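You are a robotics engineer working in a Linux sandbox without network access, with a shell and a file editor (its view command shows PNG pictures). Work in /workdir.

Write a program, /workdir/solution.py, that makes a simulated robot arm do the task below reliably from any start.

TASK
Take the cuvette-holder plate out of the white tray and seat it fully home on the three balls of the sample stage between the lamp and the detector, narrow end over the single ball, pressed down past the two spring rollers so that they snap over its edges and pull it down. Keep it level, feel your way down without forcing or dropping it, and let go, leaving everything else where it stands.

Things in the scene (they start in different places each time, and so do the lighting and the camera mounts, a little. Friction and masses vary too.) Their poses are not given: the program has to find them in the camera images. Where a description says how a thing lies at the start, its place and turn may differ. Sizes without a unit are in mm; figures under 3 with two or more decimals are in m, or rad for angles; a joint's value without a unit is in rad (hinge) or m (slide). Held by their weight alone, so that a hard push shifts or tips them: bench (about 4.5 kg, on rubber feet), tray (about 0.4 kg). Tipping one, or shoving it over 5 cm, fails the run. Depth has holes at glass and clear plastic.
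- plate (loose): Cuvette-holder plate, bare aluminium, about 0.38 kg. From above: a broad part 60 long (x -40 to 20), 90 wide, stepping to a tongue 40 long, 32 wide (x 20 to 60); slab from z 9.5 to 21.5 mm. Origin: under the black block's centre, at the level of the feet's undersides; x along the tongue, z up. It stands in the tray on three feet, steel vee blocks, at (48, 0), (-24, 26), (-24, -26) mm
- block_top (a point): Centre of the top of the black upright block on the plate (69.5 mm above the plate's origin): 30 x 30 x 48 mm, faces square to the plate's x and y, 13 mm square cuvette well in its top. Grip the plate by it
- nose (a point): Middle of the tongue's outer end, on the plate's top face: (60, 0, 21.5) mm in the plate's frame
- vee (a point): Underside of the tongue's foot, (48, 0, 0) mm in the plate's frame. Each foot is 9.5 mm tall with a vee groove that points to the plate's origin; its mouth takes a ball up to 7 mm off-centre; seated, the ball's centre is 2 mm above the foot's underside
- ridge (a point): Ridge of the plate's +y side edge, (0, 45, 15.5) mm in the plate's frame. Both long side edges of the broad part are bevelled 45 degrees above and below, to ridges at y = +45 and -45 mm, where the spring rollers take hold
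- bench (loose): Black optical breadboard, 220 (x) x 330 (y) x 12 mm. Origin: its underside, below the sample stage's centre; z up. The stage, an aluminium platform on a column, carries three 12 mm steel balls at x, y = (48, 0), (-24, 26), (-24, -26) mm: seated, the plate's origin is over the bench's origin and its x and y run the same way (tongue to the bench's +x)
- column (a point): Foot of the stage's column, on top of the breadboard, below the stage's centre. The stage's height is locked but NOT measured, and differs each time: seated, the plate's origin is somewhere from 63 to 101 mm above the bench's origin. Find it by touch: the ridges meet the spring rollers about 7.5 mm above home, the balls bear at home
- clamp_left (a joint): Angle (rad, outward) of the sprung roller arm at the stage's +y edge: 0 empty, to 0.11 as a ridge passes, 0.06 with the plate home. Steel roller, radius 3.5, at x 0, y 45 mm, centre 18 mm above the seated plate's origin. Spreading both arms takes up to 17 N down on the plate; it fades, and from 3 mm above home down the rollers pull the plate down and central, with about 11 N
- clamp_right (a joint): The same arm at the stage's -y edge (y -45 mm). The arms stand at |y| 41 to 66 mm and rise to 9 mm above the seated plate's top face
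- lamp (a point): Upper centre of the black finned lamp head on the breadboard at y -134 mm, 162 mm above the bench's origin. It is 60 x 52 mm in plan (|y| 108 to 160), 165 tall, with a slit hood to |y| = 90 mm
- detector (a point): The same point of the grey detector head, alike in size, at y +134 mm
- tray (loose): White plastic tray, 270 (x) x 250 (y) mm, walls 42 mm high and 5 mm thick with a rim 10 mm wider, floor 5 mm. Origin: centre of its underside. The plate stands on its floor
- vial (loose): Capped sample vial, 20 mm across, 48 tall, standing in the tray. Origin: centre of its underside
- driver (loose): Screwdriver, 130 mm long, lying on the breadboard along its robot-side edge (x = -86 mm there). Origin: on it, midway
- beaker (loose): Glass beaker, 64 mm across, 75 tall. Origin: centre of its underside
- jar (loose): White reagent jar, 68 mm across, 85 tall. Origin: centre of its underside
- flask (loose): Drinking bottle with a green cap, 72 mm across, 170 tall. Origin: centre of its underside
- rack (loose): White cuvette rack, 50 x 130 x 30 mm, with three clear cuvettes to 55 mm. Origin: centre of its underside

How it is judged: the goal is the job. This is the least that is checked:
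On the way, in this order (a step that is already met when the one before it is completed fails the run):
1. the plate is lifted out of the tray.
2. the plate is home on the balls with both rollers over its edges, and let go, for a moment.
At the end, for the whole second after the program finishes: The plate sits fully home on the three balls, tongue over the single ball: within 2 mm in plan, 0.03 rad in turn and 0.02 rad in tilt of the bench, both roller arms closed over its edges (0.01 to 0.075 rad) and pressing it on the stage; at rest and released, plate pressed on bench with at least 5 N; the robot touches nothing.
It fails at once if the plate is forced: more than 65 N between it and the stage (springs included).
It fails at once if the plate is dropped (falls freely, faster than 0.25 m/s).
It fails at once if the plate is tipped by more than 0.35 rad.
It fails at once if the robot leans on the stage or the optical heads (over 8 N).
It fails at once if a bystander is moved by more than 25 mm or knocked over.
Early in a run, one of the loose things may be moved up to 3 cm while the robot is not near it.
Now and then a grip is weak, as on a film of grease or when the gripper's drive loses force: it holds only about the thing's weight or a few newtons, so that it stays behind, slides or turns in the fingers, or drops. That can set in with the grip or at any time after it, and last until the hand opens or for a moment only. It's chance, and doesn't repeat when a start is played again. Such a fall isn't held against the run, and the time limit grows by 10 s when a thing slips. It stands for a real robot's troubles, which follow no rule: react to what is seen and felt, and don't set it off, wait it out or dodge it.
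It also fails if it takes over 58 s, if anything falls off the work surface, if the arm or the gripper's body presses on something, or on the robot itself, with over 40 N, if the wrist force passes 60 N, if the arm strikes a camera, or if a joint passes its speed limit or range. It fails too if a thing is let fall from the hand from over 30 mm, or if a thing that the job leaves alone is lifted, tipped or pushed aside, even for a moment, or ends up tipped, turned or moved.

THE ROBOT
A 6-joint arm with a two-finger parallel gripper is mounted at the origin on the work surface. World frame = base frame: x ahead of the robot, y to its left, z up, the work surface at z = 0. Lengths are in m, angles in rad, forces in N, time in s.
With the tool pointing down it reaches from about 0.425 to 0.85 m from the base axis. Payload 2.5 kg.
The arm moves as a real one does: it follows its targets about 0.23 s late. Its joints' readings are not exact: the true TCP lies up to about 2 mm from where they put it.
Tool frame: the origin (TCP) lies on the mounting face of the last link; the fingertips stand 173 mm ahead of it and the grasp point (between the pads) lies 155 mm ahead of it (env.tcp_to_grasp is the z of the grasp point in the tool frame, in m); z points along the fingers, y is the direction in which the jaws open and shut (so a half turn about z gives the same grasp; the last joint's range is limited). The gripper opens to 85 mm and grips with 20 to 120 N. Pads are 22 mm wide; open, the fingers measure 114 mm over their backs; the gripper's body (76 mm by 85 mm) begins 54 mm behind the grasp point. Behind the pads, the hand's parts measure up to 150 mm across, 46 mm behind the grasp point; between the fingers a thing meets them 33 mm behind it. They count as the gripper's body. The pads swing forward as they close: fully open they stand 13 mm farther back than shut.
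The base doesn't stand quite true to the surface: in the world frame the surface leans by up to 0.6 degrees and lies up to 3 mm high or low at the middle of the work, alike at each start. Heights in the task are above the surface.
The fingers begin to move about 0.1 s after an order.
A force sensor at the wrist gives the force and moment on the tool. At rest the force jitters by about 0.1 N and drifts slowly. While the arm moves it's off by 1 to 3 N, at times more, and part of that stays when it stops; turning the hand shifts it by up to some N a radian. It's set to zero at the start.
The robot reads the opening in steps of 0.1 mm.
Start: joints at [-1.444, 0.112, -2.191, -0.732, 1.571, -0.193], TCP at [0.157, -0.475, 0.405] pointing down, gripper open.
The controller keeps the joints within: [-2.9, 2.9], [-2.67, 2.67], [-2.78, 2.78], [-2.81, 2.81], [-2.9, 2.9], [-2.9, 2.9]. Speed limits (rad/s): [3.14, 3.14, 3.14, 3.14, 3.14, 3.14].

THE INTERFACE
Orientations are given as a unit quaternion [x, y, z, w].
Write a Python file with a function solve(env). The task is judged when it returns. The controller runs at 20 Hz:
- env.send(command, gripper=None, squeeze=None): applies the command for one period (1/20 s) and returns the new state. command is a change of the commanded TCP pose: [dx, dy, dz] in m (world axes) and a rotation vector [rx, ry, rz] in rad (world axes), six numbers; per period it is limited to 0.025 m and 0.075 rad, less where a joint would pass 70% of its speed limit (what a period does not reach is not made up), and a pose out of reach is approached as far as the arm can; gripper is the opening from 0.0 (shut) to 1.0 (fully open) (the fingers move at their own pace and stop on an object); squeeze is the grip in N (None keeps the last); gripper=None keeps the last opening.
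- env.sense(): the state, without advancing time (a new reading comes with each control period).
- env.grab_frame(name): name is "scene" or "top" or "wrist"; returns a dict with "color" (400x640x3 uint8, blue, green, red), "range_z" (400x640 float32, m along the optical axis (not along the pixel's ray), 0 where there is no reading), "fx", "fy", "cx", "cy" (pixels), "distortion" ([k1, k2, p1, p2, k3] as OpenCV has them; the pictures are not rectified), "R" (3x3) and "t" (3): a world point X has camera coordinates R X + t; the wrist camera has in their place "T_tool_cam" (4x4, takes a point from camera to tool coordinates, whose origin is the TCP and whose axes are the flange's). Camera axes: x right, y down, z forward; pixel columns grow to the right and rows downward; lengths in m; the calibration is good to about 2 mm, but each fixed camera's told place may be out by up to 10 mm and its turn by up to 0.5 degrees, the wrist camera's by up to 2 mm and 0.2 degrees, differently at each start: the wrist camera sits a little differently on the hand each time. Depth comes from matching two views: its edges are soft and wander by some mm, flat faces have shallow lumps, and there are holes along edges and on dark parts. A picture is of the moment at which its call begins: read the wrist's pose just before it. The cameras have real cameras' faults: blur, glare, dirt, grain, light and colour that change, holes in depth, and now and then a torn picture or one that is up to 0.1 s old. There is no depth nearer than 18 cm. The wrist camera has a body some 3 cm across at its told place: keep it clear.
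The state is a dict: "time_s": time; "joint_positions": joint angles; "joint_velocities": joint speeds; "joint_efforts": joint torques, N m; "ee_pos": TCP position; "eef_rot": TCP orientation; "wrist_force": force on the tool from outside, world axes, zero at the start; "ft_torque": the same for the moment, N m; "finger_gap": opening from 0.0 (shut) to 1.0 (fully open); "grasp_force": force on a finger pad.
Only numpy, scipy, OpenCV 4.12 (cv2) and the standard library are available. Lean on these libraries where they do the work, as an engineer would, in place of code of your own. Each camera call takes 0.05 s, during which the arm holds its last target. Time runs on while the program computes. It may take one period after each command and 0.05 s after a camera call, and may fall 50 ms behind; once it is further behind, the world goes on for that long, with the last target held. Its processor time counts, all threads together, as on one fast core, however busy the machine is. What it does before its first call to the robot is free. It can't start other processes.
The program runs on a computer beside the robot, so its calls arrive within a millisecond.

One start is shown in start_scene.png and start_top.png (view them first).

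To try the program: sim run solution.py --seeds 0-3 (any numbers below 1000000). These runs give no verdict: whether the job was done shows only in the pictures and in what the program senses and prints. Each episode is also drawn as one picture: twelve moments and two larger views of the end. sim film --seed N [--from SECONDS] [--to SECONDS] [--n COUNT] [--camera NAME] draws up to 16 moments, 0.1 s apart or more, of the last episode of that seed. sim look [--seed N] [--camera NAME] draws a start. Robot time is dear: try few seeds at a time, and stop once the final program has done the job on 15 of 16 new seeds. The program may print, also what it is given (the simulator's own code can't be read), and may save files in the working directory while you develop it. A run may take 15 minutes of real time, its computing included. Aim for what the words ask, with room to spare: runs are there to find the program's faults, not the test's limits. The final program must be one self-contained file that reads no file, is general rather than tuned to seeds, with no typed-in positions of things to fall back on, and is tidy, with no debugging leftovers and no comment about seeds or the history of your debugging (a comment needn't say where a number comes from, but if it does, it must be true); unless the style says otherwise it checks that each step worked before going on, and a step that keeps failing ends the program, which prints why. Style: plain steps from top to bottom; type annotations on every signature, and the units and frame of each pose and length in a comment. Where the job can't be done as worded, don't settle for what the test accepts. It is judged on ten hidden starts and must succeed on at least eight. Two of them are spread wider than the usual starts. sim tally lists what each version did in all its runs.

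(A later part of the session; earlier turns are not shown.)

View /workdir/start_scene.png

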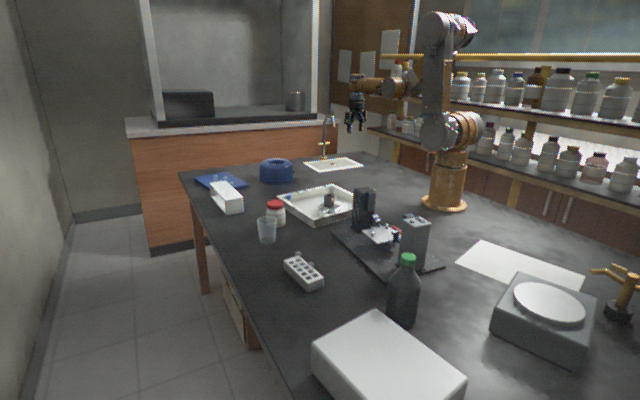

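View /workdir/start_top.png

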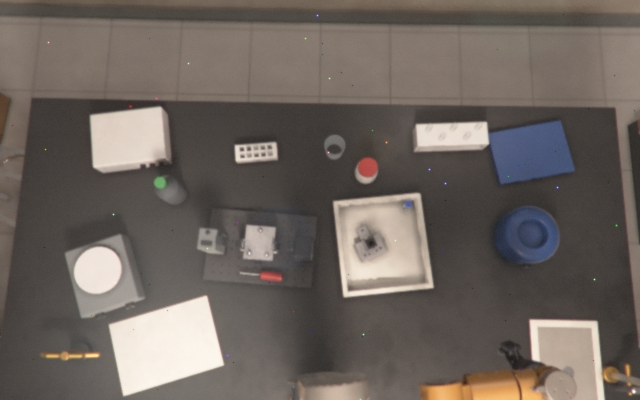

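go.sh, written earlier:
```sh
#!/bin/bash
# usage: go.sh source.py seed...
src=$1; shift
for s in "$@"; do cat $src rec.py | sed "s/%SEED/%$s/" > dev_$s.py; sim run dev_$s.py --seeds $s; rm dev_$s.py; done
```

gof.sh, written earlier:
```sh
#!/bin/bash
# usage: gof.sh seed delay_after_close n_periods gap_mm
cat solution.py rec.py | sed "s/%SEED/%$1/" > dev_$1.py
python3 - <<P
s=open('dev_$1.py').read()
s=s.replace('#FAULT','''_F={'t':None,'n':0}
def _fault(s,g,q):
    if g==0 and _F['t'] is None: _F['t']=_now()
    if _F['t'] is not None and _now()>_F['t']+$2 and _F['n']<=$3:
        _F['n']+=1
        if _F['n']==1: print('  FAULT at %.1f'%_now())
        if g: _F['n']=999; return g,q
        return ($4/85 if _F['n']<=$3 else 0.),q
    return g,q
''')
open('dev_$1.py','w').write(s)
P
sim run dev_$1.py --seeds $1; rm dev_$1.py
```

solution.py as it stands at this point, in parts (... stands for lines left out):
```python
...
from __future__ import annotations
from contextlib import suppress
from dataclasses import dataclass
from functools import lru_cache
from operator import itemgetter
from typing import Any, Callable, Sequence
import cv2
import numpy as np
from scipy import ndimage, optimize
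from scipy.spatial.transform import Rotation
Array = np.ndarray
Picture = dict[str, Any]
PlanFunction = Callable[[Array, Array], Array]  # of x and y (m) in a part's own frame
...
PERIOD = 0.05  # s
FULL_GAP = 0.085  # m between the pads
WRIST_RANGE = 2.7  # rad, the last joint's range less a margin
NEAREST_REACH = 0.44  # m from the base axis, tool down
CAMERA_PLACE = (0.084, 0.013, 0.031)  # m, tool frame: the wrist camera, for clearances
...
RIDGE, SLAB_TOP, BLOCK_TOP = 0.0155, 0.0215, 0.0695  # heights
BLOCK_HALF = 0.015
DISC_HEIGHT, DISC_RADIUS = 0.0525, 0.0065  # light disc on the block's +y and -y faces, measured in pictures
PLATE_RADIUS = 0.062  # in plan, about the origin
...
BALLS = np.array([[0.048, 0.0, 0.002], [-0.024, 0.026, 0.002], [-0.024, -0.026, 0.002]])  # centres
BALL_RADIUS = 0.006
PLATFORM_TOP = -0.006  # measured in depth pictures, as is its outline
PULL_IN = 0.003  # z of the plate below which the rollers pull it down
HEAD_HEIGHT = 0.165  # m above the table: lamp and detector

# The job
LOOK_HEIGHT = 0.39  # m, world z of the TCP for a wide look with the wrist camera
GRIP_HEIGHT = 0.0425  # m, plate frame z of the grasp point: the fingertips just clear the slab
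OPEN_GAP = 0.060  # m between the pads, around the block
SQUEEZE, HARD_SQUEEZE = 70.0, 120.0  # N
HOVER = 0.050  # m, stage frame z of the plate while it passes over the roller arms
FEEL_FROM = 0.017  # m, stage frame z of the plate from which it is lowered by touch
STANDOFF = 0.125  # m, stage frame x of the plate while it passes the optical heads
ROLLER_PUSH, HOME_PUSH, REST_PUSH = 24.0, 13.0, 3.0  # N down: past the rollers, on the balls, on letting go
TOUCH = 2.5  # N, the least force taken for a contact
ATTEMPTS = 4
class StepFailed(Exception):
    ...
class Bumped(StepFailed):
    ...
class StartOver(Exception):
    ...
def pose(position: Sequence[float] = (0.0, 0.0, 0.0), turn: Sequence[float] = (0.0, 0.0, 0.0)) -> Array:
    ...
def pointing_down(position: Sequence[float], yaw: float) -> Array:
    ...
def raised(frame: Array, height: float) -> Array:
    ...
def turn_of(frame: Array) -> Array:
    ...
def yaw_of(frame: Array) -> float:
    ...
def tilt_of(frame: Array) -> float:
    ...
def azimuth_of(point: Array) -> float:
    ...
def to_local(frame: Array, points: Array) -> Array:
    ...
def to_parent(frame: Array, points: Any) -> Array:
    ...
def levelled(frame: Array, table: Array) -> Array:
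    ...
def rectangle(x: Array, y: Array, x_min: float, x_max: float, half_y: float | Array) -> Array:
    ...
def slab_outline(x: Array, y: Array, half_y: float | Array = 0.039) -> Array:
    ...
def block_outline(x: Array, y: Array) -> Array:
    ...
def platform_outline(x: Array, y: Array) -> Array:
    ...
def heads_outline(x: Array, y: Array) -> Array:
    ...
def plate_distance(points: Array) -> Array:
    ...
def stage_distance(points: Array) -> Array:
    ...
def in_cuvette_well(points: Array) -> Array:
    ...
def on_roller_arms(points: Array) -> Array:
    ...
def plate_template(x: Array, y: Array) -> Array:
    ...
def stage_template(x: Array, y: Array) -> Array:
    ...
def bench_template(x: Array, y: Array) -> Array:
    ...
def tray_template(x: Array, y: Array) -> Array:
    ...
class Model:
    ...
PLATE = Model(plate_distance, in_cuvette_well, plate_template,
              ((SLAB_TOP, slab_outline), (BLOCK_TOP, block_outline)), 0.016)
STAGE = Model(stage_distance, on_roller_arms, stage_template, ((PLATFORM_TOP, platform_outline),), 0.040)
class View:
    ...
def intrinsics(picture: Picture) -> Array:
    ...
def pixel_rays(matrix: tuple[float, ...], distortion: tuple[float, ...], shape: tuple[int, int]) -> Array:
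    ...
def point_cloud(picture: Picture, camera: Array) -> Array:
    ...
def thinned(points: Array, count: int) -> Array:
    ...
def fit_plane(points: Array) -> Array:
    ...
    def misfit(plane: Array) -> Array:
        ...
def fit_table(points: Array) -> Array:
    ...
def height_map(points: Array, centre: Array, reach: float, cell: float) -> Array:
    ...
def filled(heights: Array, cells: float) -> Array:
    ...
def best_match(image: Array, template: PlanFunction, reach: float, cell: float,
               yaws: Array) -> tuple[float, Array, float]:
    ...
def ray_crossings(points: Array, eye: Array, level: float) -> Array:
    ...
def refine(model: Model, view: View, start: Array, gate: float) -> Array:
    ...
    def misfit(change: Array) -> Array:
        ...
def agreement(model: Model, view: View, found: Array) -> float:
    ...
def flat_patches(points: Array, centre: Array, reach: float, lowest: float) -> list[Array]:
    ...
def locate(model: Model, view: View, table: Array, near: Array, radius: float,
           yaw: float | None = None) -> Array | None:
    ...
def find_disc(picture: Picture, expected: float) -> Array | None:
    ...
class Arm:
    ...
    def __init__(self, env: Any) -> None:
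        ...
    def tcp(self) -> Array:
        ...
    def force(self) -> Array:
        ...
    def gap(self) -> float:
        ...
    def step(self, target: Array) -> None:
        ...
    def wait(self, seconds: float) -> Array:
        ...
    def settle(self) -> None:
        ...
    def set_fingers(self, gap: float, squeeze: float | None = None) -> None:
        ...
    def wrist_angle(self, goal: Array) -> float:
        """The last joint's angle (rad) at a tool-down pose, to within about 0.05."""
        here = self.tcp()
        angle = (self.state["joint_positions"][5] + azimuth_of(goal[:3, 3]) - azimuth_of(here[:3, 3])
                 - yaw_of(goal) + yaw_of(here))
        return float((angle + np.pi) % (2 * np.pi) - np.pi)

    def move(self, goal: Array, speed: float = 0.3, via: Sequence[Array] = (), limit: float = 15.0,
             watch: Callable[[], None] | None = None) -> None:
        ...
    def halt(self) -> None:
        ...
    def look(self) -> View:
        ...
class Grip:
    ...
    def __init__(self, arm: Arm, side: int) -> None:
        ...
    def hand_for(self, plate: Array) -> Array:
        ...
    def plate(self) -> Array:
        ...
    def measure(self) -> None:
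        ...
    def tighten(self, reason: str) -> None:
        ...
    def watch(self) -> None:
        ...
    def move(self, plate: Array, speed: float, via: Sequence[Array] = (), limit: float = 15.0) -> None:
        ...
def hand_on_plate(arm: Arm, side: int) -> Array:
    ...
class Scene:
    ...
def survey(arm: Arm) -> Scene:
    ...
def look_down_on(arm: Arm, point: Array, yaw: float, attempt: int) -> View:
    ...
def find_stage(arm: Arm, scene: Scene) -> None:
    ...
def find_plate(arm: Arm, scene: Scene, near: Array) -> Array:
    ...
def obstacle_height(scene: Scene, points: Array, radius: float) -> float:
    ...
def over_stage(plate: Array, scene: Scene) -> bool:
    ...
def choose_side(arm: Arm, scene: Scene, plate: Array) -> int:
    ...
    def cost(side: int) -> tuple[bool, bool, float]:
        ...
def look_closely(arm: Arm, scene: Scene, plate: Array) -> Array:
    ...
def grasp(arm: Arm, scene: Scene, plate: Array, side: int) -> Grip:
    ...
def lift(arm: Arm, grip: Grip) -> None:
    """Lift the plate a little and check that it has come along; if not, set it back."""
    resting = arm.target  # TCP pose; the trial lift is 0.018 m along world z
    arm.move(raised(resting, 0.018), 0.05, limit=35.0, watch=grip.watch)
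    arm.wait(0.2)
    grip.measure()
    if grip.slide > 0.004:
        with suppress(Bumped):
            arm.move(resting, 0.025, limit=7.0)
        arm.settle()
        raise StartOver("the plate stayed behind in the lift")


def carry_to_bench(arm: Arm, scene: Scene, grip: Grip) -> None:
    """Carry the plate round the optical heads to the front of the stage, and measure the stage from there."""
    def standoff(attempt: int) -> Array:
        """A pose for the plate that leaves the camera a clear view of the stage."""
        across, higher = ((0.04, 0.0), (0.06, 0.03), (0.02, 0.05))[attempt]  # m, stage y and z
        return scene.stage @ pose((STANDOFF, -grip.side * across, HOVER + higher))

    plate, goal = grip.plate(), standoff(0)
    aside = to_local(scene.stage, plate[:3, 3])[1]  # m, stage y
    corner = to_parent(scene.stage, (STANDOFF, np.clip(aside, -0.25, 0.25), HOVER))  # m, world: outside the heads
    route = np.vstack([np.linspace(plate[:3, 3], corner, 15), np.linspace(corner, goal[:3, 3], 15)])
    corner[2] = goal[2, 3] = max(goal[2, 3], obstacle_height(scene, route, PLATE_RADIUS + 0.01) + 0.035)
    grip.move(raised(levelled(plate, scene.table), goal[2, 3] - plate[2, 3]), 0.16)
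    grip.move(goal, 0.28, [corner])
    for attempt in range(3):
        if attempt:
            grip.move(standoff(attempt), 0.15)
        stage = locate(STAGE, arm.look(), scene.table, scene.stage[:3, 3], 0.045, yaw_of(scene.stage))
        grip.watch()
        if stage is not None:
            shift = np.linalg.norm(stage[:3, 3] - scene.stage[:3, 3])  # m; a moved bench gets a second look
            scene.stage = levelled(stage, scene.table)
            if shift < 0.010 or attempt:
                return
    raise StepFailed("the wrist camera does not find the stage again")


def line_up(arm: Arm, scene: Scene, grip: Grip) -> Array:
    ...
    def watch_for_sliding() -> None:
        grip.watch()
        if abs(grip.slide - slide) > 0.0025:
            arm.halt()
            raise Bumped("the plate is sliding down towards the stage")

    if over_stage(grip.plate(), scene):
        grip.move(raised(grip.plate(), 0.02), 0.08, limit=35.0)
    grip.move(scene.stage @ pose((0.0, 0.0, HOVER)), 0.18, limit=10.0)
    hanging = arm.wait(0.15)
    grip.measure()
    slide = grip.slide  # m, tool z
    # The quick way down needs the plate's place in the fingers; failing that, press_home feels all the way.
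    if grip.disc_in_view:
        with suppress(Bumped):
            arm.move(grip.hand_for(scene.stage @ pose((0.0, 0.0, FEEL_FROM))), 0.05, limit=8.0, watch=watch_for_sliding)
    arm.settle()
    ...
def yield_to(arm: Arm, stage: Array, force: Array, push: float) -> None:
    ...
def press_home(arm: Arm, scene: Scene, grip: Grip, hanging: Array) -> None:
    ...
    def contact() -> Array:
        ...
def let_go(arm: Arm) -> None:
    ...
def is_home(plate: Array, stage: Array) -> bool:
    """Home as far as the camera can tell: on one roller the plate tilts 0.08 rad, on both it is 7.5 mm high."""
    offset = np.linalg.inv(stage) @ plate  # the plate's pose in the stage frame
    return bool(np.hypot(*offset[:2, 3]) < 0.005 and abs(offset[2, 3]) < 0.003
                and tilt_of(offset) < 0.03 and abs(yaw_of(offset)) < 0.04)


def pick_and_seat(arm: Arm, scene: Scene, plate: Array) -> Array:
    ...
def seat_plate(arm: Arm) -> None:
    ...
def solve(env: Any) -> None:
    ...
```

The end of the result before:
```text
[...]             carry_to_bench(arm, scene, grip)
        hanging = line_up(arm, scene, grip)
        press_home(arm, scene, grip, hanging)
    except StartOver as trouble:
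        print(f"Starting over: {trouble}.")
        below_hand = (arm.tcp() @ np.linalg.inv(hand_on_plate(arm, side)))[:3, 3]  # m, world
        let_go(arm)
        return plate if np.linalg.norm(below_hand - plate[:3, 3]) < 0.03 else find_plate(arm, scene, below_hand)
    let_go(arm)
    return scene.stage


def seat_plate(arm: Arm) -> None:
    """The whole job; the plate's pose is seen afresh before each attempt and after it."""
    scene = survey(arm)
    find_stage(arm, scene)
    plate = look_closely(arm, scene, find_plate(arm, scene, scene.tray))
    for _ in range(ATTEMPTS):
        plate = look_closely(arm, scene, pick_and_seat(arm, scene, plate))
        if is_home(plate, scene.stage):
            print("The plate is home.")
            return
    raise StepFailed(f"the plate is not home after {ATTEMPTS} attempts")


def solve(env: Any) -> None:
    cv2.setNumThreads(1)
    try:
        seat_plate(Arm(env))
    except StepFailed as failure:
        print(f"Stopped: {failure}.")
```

```bash
cd /workdir; python3 - <<'E'
s=open('solution.py').read()
def rep(a,b):
    global s
    assert s.count(a)==1,a
    s=s.replace(a,b)
rep("OPEN_GAP = 0.060  # m between the pads, around the block","OPEN_GAP = 0.052  # m between the pads, around the block")
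rep('''    aside = to_local(scene.stage, plate[:3, 3])[1]  # m, stage y
    corner = to_parent(scene.stage, (STANDOFF, np.clip(aside, -0.25, 0.25), HOVER))  # m, world: outside the heads
''','''    aside = np.clip(to_local(scene.stage, plate[:3, 3])[1], -0.25, 0.25)  # m, stage y
    corner = to_parent(scene.stage, (STANDOFF + 0.02, aside, HOVER))  # m, world: outside the heads
''')
rep("the plate tilts 0.08 rad, on both it is 7.5 mm high","the plate tilts about 0.1 rad, on both it is 7.5 mm high")
rep("Home as far as the camera can tell: on one roller","Home to the camera's accuracy: on one roller")
rep("to within about 0.05.","to within about 0.1.")
rep('''            arm.move(grip.hand_for(scene.stage @ pose((0.0, 0.0, FEEL_FROM))), 0.05, limit=8.0, watch=watch_for_sliding)
''','''            goal = grip.hand_for(scene.stage @ pose((0.0, 0.0, FEEL_FROM)))
            arm.move(goal, 0.05, limit=8.0, watch=watch_for_sliding)
''')
rep('''    """Lift the plate a little and check that it has come along; if not, set it back."""''','''    """Lift the plate a little and check that it has come along; if not, set it back until it is felt to stand."""''')
open('solution.py','w').write(s)
E
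awk 'length>120{print FNR": "length}' solution.py; sim run solution.py --seeds 2000-2007
```

```text
seed 2000: ran (27.56 s, 0.96 s of it while the program computed)
  peaks (forces smoothed over 0.04 s; joint_speed as a share of its limit): {'wrist_N': 11.29, 'joint_speed': 0.42}
  printed:
    The plate is home.
seed 2001: ran (24.84 s, 0.54 s of it while the program computed)
  peaks (forces smoothed over 0.04 s; joint_speed as a share of its limit): {'wrist_N': 16.05, 'joint_speed': 0.49}
  printed:
    The plate is home.
seed 2002: ran (25.34 s, 0.79 s of it while the program computed)
  peaks (forces smoothed over 0.04 s; joint_speed as a share of its limit): {'wrist_N': 15.73, 'joint_speed': 0.28}
  printed:
    The plate is home.
seed 2003: ran (31.81 s, 0.91 s of it while the program computed)
  peaks (forces smoothed over 0.04 s; joint_speed as a share of its limit): {'wrist_N': 15.49, 'joint_speed': 0.39}
  printed:
    Squeezing harder: the grip has lost force.
    Starting over: the plate stayed behind in the lift.
    The plate is home.
seed 2004: ran (26.37 s, 0.87 s of it while the program computed)
  peaks (forces smoothed over 0.04 s; joint_speed as a share of its limit): {'wrist_N': 14.82, 'joint_speed': 0.42}
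  printed:
    The plate is home.
seed 2005: ran (27.61 s, 0.86 s of it while the program computed)
  peaks (forces smoothed over 0.04 s; joint_speed as a share of its limit): {'wrist_N': 12.26, 'joint_speed': 0.4}
  printed:
    The plate is home.
seed 2006: ran (26.62 s, 0.77 s of it while the program computed)
  peaks (forces smoothed over 0.04 s; joint_speed as a share of its limit): {'wrist_N': 11.83, 'joint_speed': 0.5}
  printed:
    The plate is home.
seed 2007: ran (25.29 s, 0.74 s of it while the program computed)
  peaks (forces smoothed over 0.04 s; joint_speed as a share of its limit): {'wrist_N': 15.42, 'joint_speed': 0.39}
  printed:
    The plate is home.
seed 2000 drawn, picture: /workdir/pics/film_44_2000.png
seed 2001 drawn, picture: /workdir/pics/film_44_2001.png
seed 2002 drawn, picture: /workdir/pics/film_44_2002.png
seed 2003 drawn, picture: /workdir/pics/film_44_2003.png
seed 2004 drawn, picture: /workdir/pics/film_44_2004.png
seed 2005 drawn, picture: /workdir/pics/film_44_2005.png
seed 2006 drawn, picture: /workdir/pics/film_44_2006.png
seed 2007 drawn, picture: /workdir/pics/film_44_2007.png
8 run
```

```bash
cd /workdir; sim run solution.py --seeds 2008-2015 | grep -v drawn; python3 - <<'E'
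import cv2,glob,numpy as np
W=[];T=[]
for s in range(2000,2016):
    im=cv2.imread(glob.glob(f'pics/film_*_{s}.png')[0]); w=im[675:,:600][90:340,150:450].copy(); t=im[675:,600:][100:350,100:500].copy()
    for x in (w,t): cv2.putText(x,str(s),(4,16),0,.55,(0,255,255),2)
    W.append(cv2.resize(w,None,fx=1.3,fy=1.3,interpolation=cv2.INTER_CUBIC)); T.append(t)
g=lambda L:np.vstack([np.hstack(L[i:i+4]) for i in range(0,16,4)])
cv2.imwrite('m.png',g(W)); cv2.imwrite('m2.png',g(T))
E
```

View /workdir/m.png

View /workdir/m2.png

```text
seed 2008: ran (26.17 s, 0.68 s of it while the program computed)
  peaks (forces smoothed over 0.04 s; joint_speed as a share of its limit): {'wrist_N': 14.85, 'joint_speed': 0.4}
  printed:
    The plate is home.
seed 2009: ran (27.44 s, 0.59 s of it while the program computed)
  peaks (forces smoothed over 0.04 s; joint_speed as a share of its limit): {'wrist_N': 13.0, 'joint_speed': 0.43}
  printed:
    The plate is home.
seed 2010: ran (27.8 s, 0.85 s of it while the program computed)
  peaks (forces smoothed over 0.04 s; joint_speed as a share of its limit): {'wrist_N': 14.39, 'joint_speed': 0.38}
  printed:
    The plate is home.
seed 2011: ran (28.04 s, 0.74 s of it while the program computed)
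  peaks (forces smoothed over 0.04 s; joint_speed as a share of its limit): {'wrist_N': 17.74, 'joint_speed': 0.41}
  printed:
    Squeezing harder: the plate is sliding in the fingers.
    The plate is home.
seed 2012: ran (26.32 s, 1.07 s of it while the program computed)
  peaks (forces smoothed over 0.04 s; joint_speed as a share of its limit): {'wrist_N': 14.52, 'joint_speed': 0.37}
  printed:
    The plate is home.
seed 2013: ran (26.08 s, 0.93 s of it while the program computed)
  peaks (forces smoothed over 0.04 s; joint_speed as a share of its limit): {'wrist_N': 14.04, 'joint_speed': 0.32}
  printed:
    The plate is home.
seed 2014: ran (28.07 s, 0.82 s of it while the program computed)
  peaks (forces smoothed over 0.04 s; joint_speed as a share of its limit): {'wrist_N': 13.98, 'joint_speed': 0.32}
  printed:
    The plate is home.
seed 2015: ran (26.51 s, 0.71 s of it while the program computed)
  peaks (forces smoothed over 0.04 s; joint_speed as a share of its limit): {'wrist_N': 10.77, 'joint_speed': 0.3}
  printed:
    Squeezing harder: the plate is sliding in the fingers.
    The plate is home.
8 run
```

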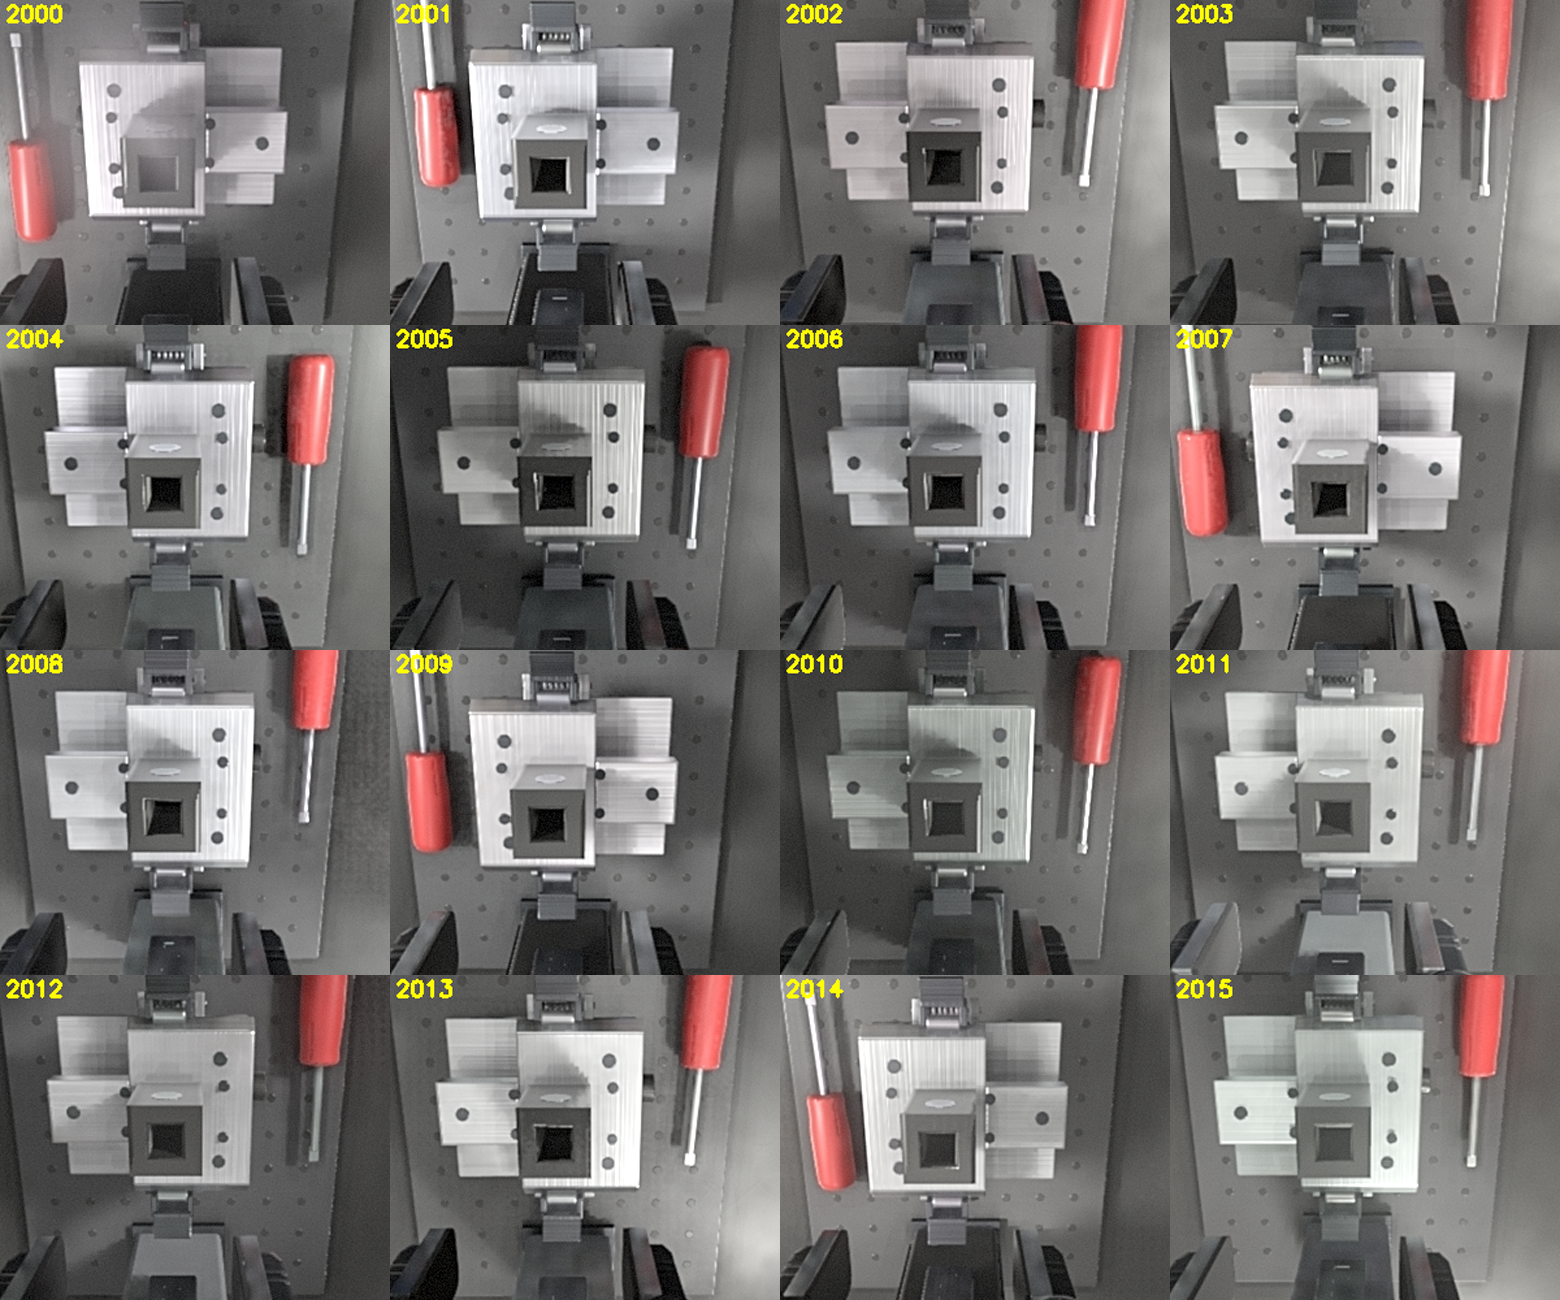

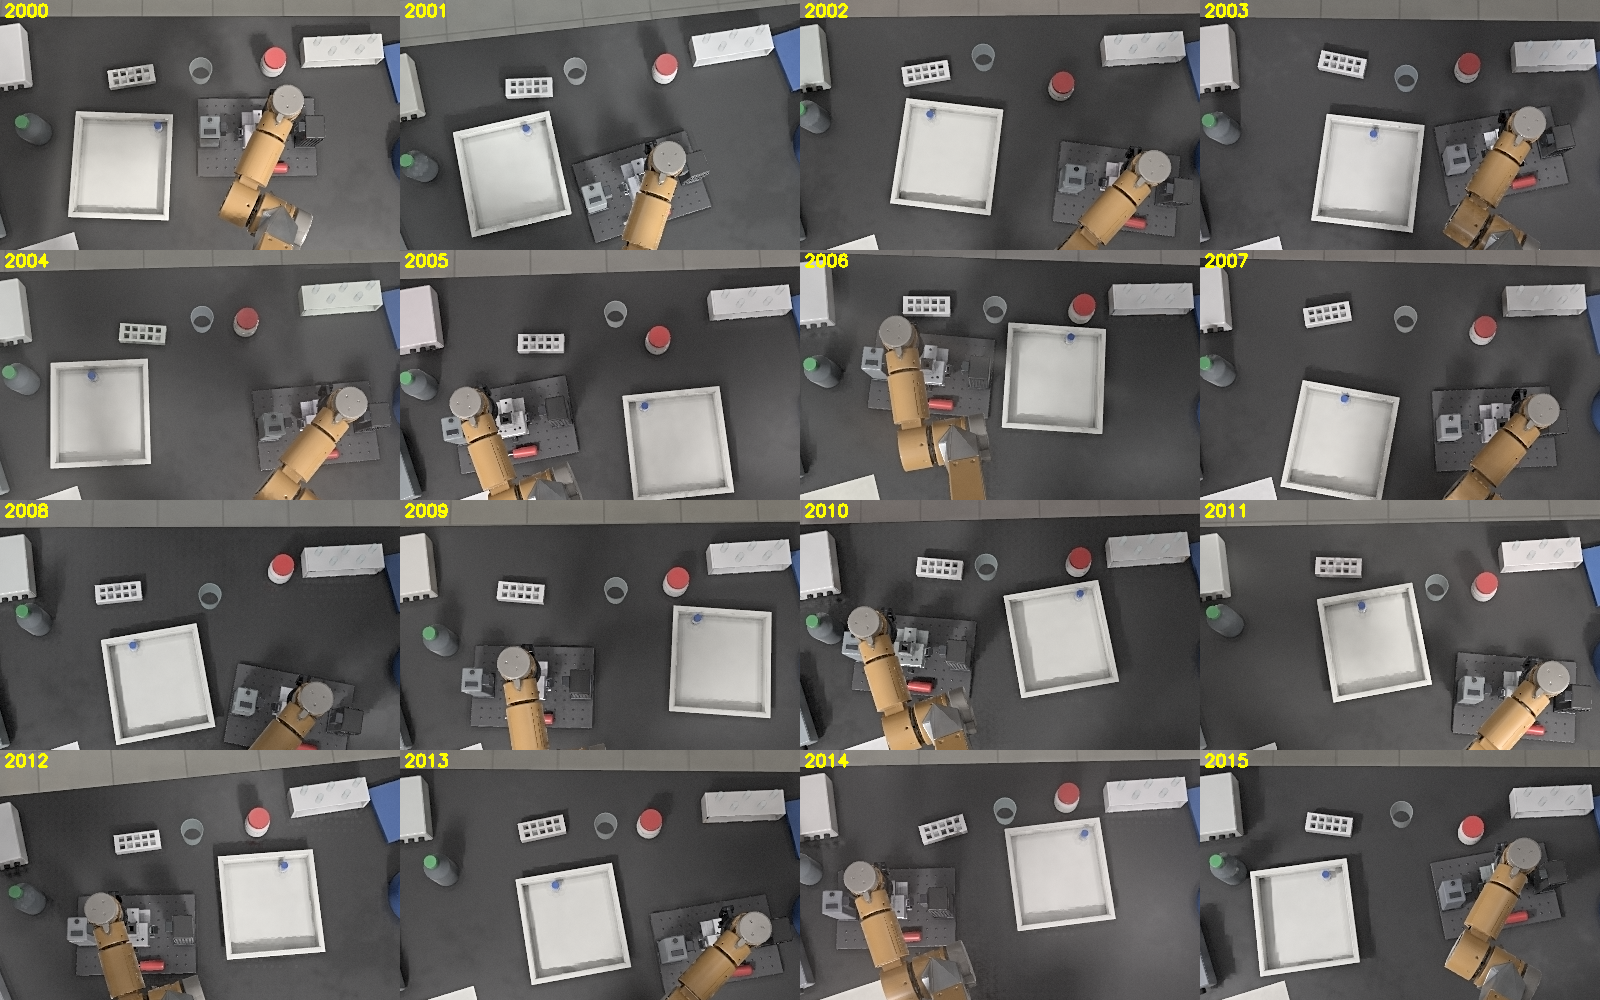

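```bash
cd /workdir; python3 - <<'E'
import cv2,glob,numpy as np
W=[cv2.resize(cv2.imread(glob.glob(f'pics/film_*_{s}.png')[0])[675:,:600][90:320,180:370],None,fx=2.7,fy=2.7,interpolation=cv2.INTER_CUBIC) for s in (2015,2011,2013)]
cv2.imwrite('m.png',np.hstack(W))
E
sim film --seed 2015 --from 17 --to 25.2 --n 12 --camera wrist; cp pics/$(ls -t pics | head -1) m2.png; sim tally
```

View /workdir/m.png

View /workdir/m2.png

```text
picture: /workdir/pics/part_1_2015.png
versions 1-20: 25 runs
version 21, dev_105.py: 1 runs, on seeds 105; peak wrist force 14 N, highest fall 0 mm, largest shift of a thing to be left alone 0 mm
version 22, dev_106.py: 1 runs, on seeds 106; peak wrist force 15 N, highest fall 0 mm, largest shift of a thing to be left alone 0 mm
version 23, dev_107.py: 1 runs, on seeds 107; peak wrist force 14 N, highest fall 0 mm, largest shift of a thing to be left alone 0 mm
version 24, dev_105.py: 1 runs, on seeds 105; peak wrist force 42 N, highest fall 25 mm, largest shift of a thing to be left alone 0 mm
version 25, dev_107.py: 1 runs, on seeds 107; peak wrist force 15 N, highest fall 0 mm, largest shift of a thing to be left alone 0 mm
version 26, dev_103.py: 1 runs, on seeds 103; peak wrist force 4 N, highest fall 34 mm, largest shift of a thing to be left alone 8 mm
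version 27, dev_102.py: 1 runs, on seeds 102; peak wrist force 15 N, highest fall 3 mm, largest shift of a thing to be left alone 0 mm
version 28, dev_105.py: 1 runs, on seeds 105; peak wrist force 19 N, highest fall 22 mm, largest shift of a thing to be left alone 0 mm
version 29, dev_106.py: 1 runs, on seeds 106; peak wrist force 13 N, highest fall 0 mm, largest shift of a thing to be left alone 0 mm
version 30, dev_101.py: 1 runs, on seeds 101; peak wrist force 17 N, highest fall 0 mm, largest shift of a thing to be left alone 0 mm
version 31, dev_4.py: 1 runs, on seeds 4; peak wrist force 12 N, highest fall 102 mm, largest shift of a thing to be left alone 0 mm
version 32, solution.py as it stands: 16 runs, on seeds 2000-2015; peak wrist force 18 N, highest fall 0 mm, largest shift of a thing to be left alone 0 mm
```

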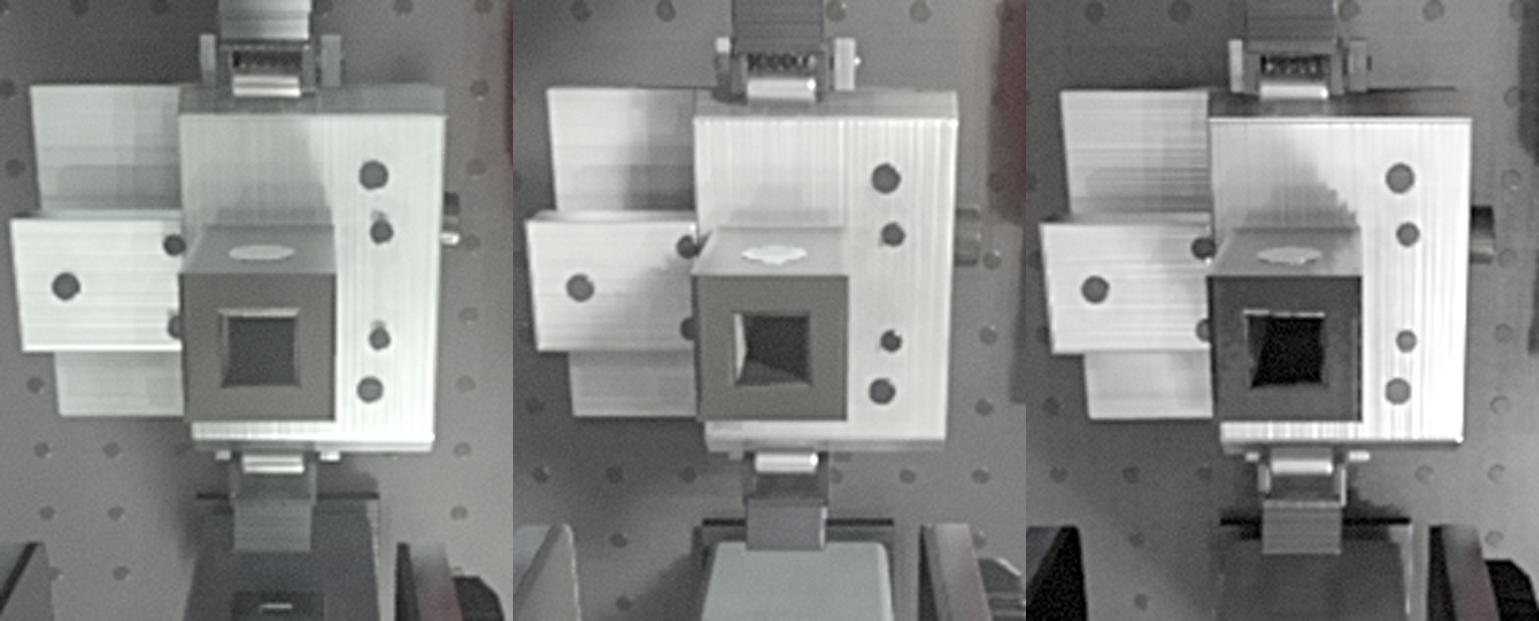

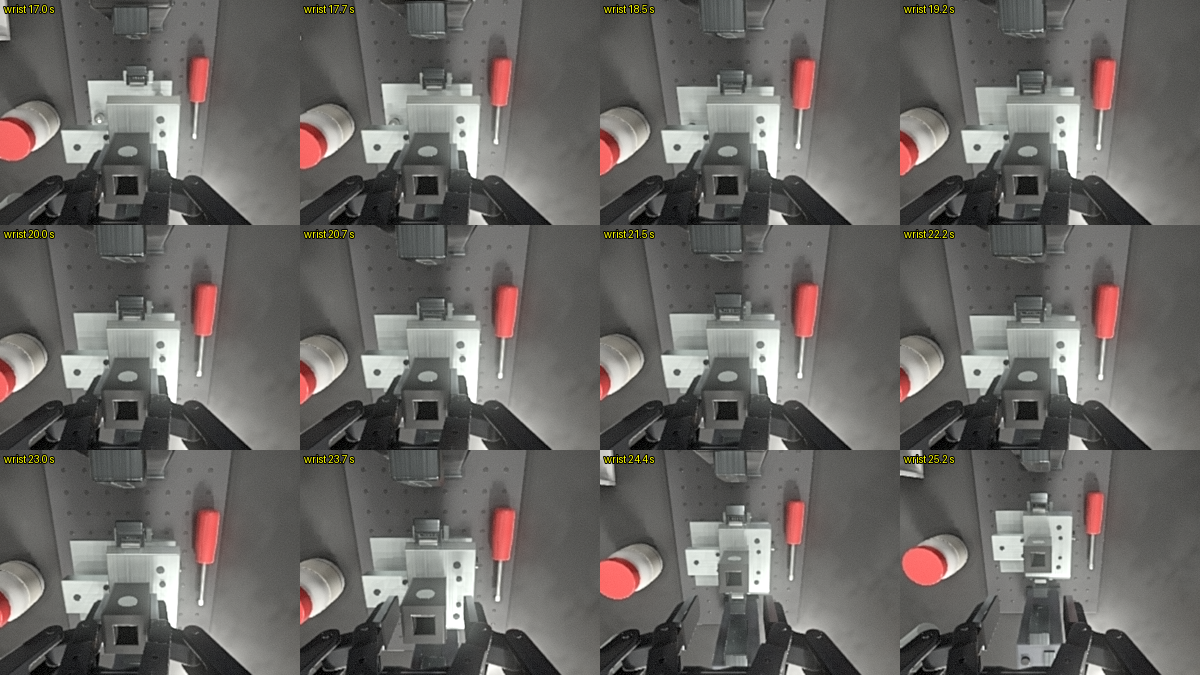

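```bash
cd /workdir; rm -rf d __pycache__ a.py p0.py p1.py lib0.py v.py v2.py v3.py vision.py motion.py m1.py t.py t[2-6].py ld.py rec.py go.sh gof.sh m.png m2.png; ls; grep -n -i -E "seed|debug|open\(" solution.py; sim tally | tail -1
```

```text
pics
solution.py
start_scene.png
start_top.png
version 32, solution.py as it stands: 16 runs, on seeds 2000-2015; peak wrist force 18 N, highest fall 0 mm, largest shift of a thing to be left alone 0 mm
```

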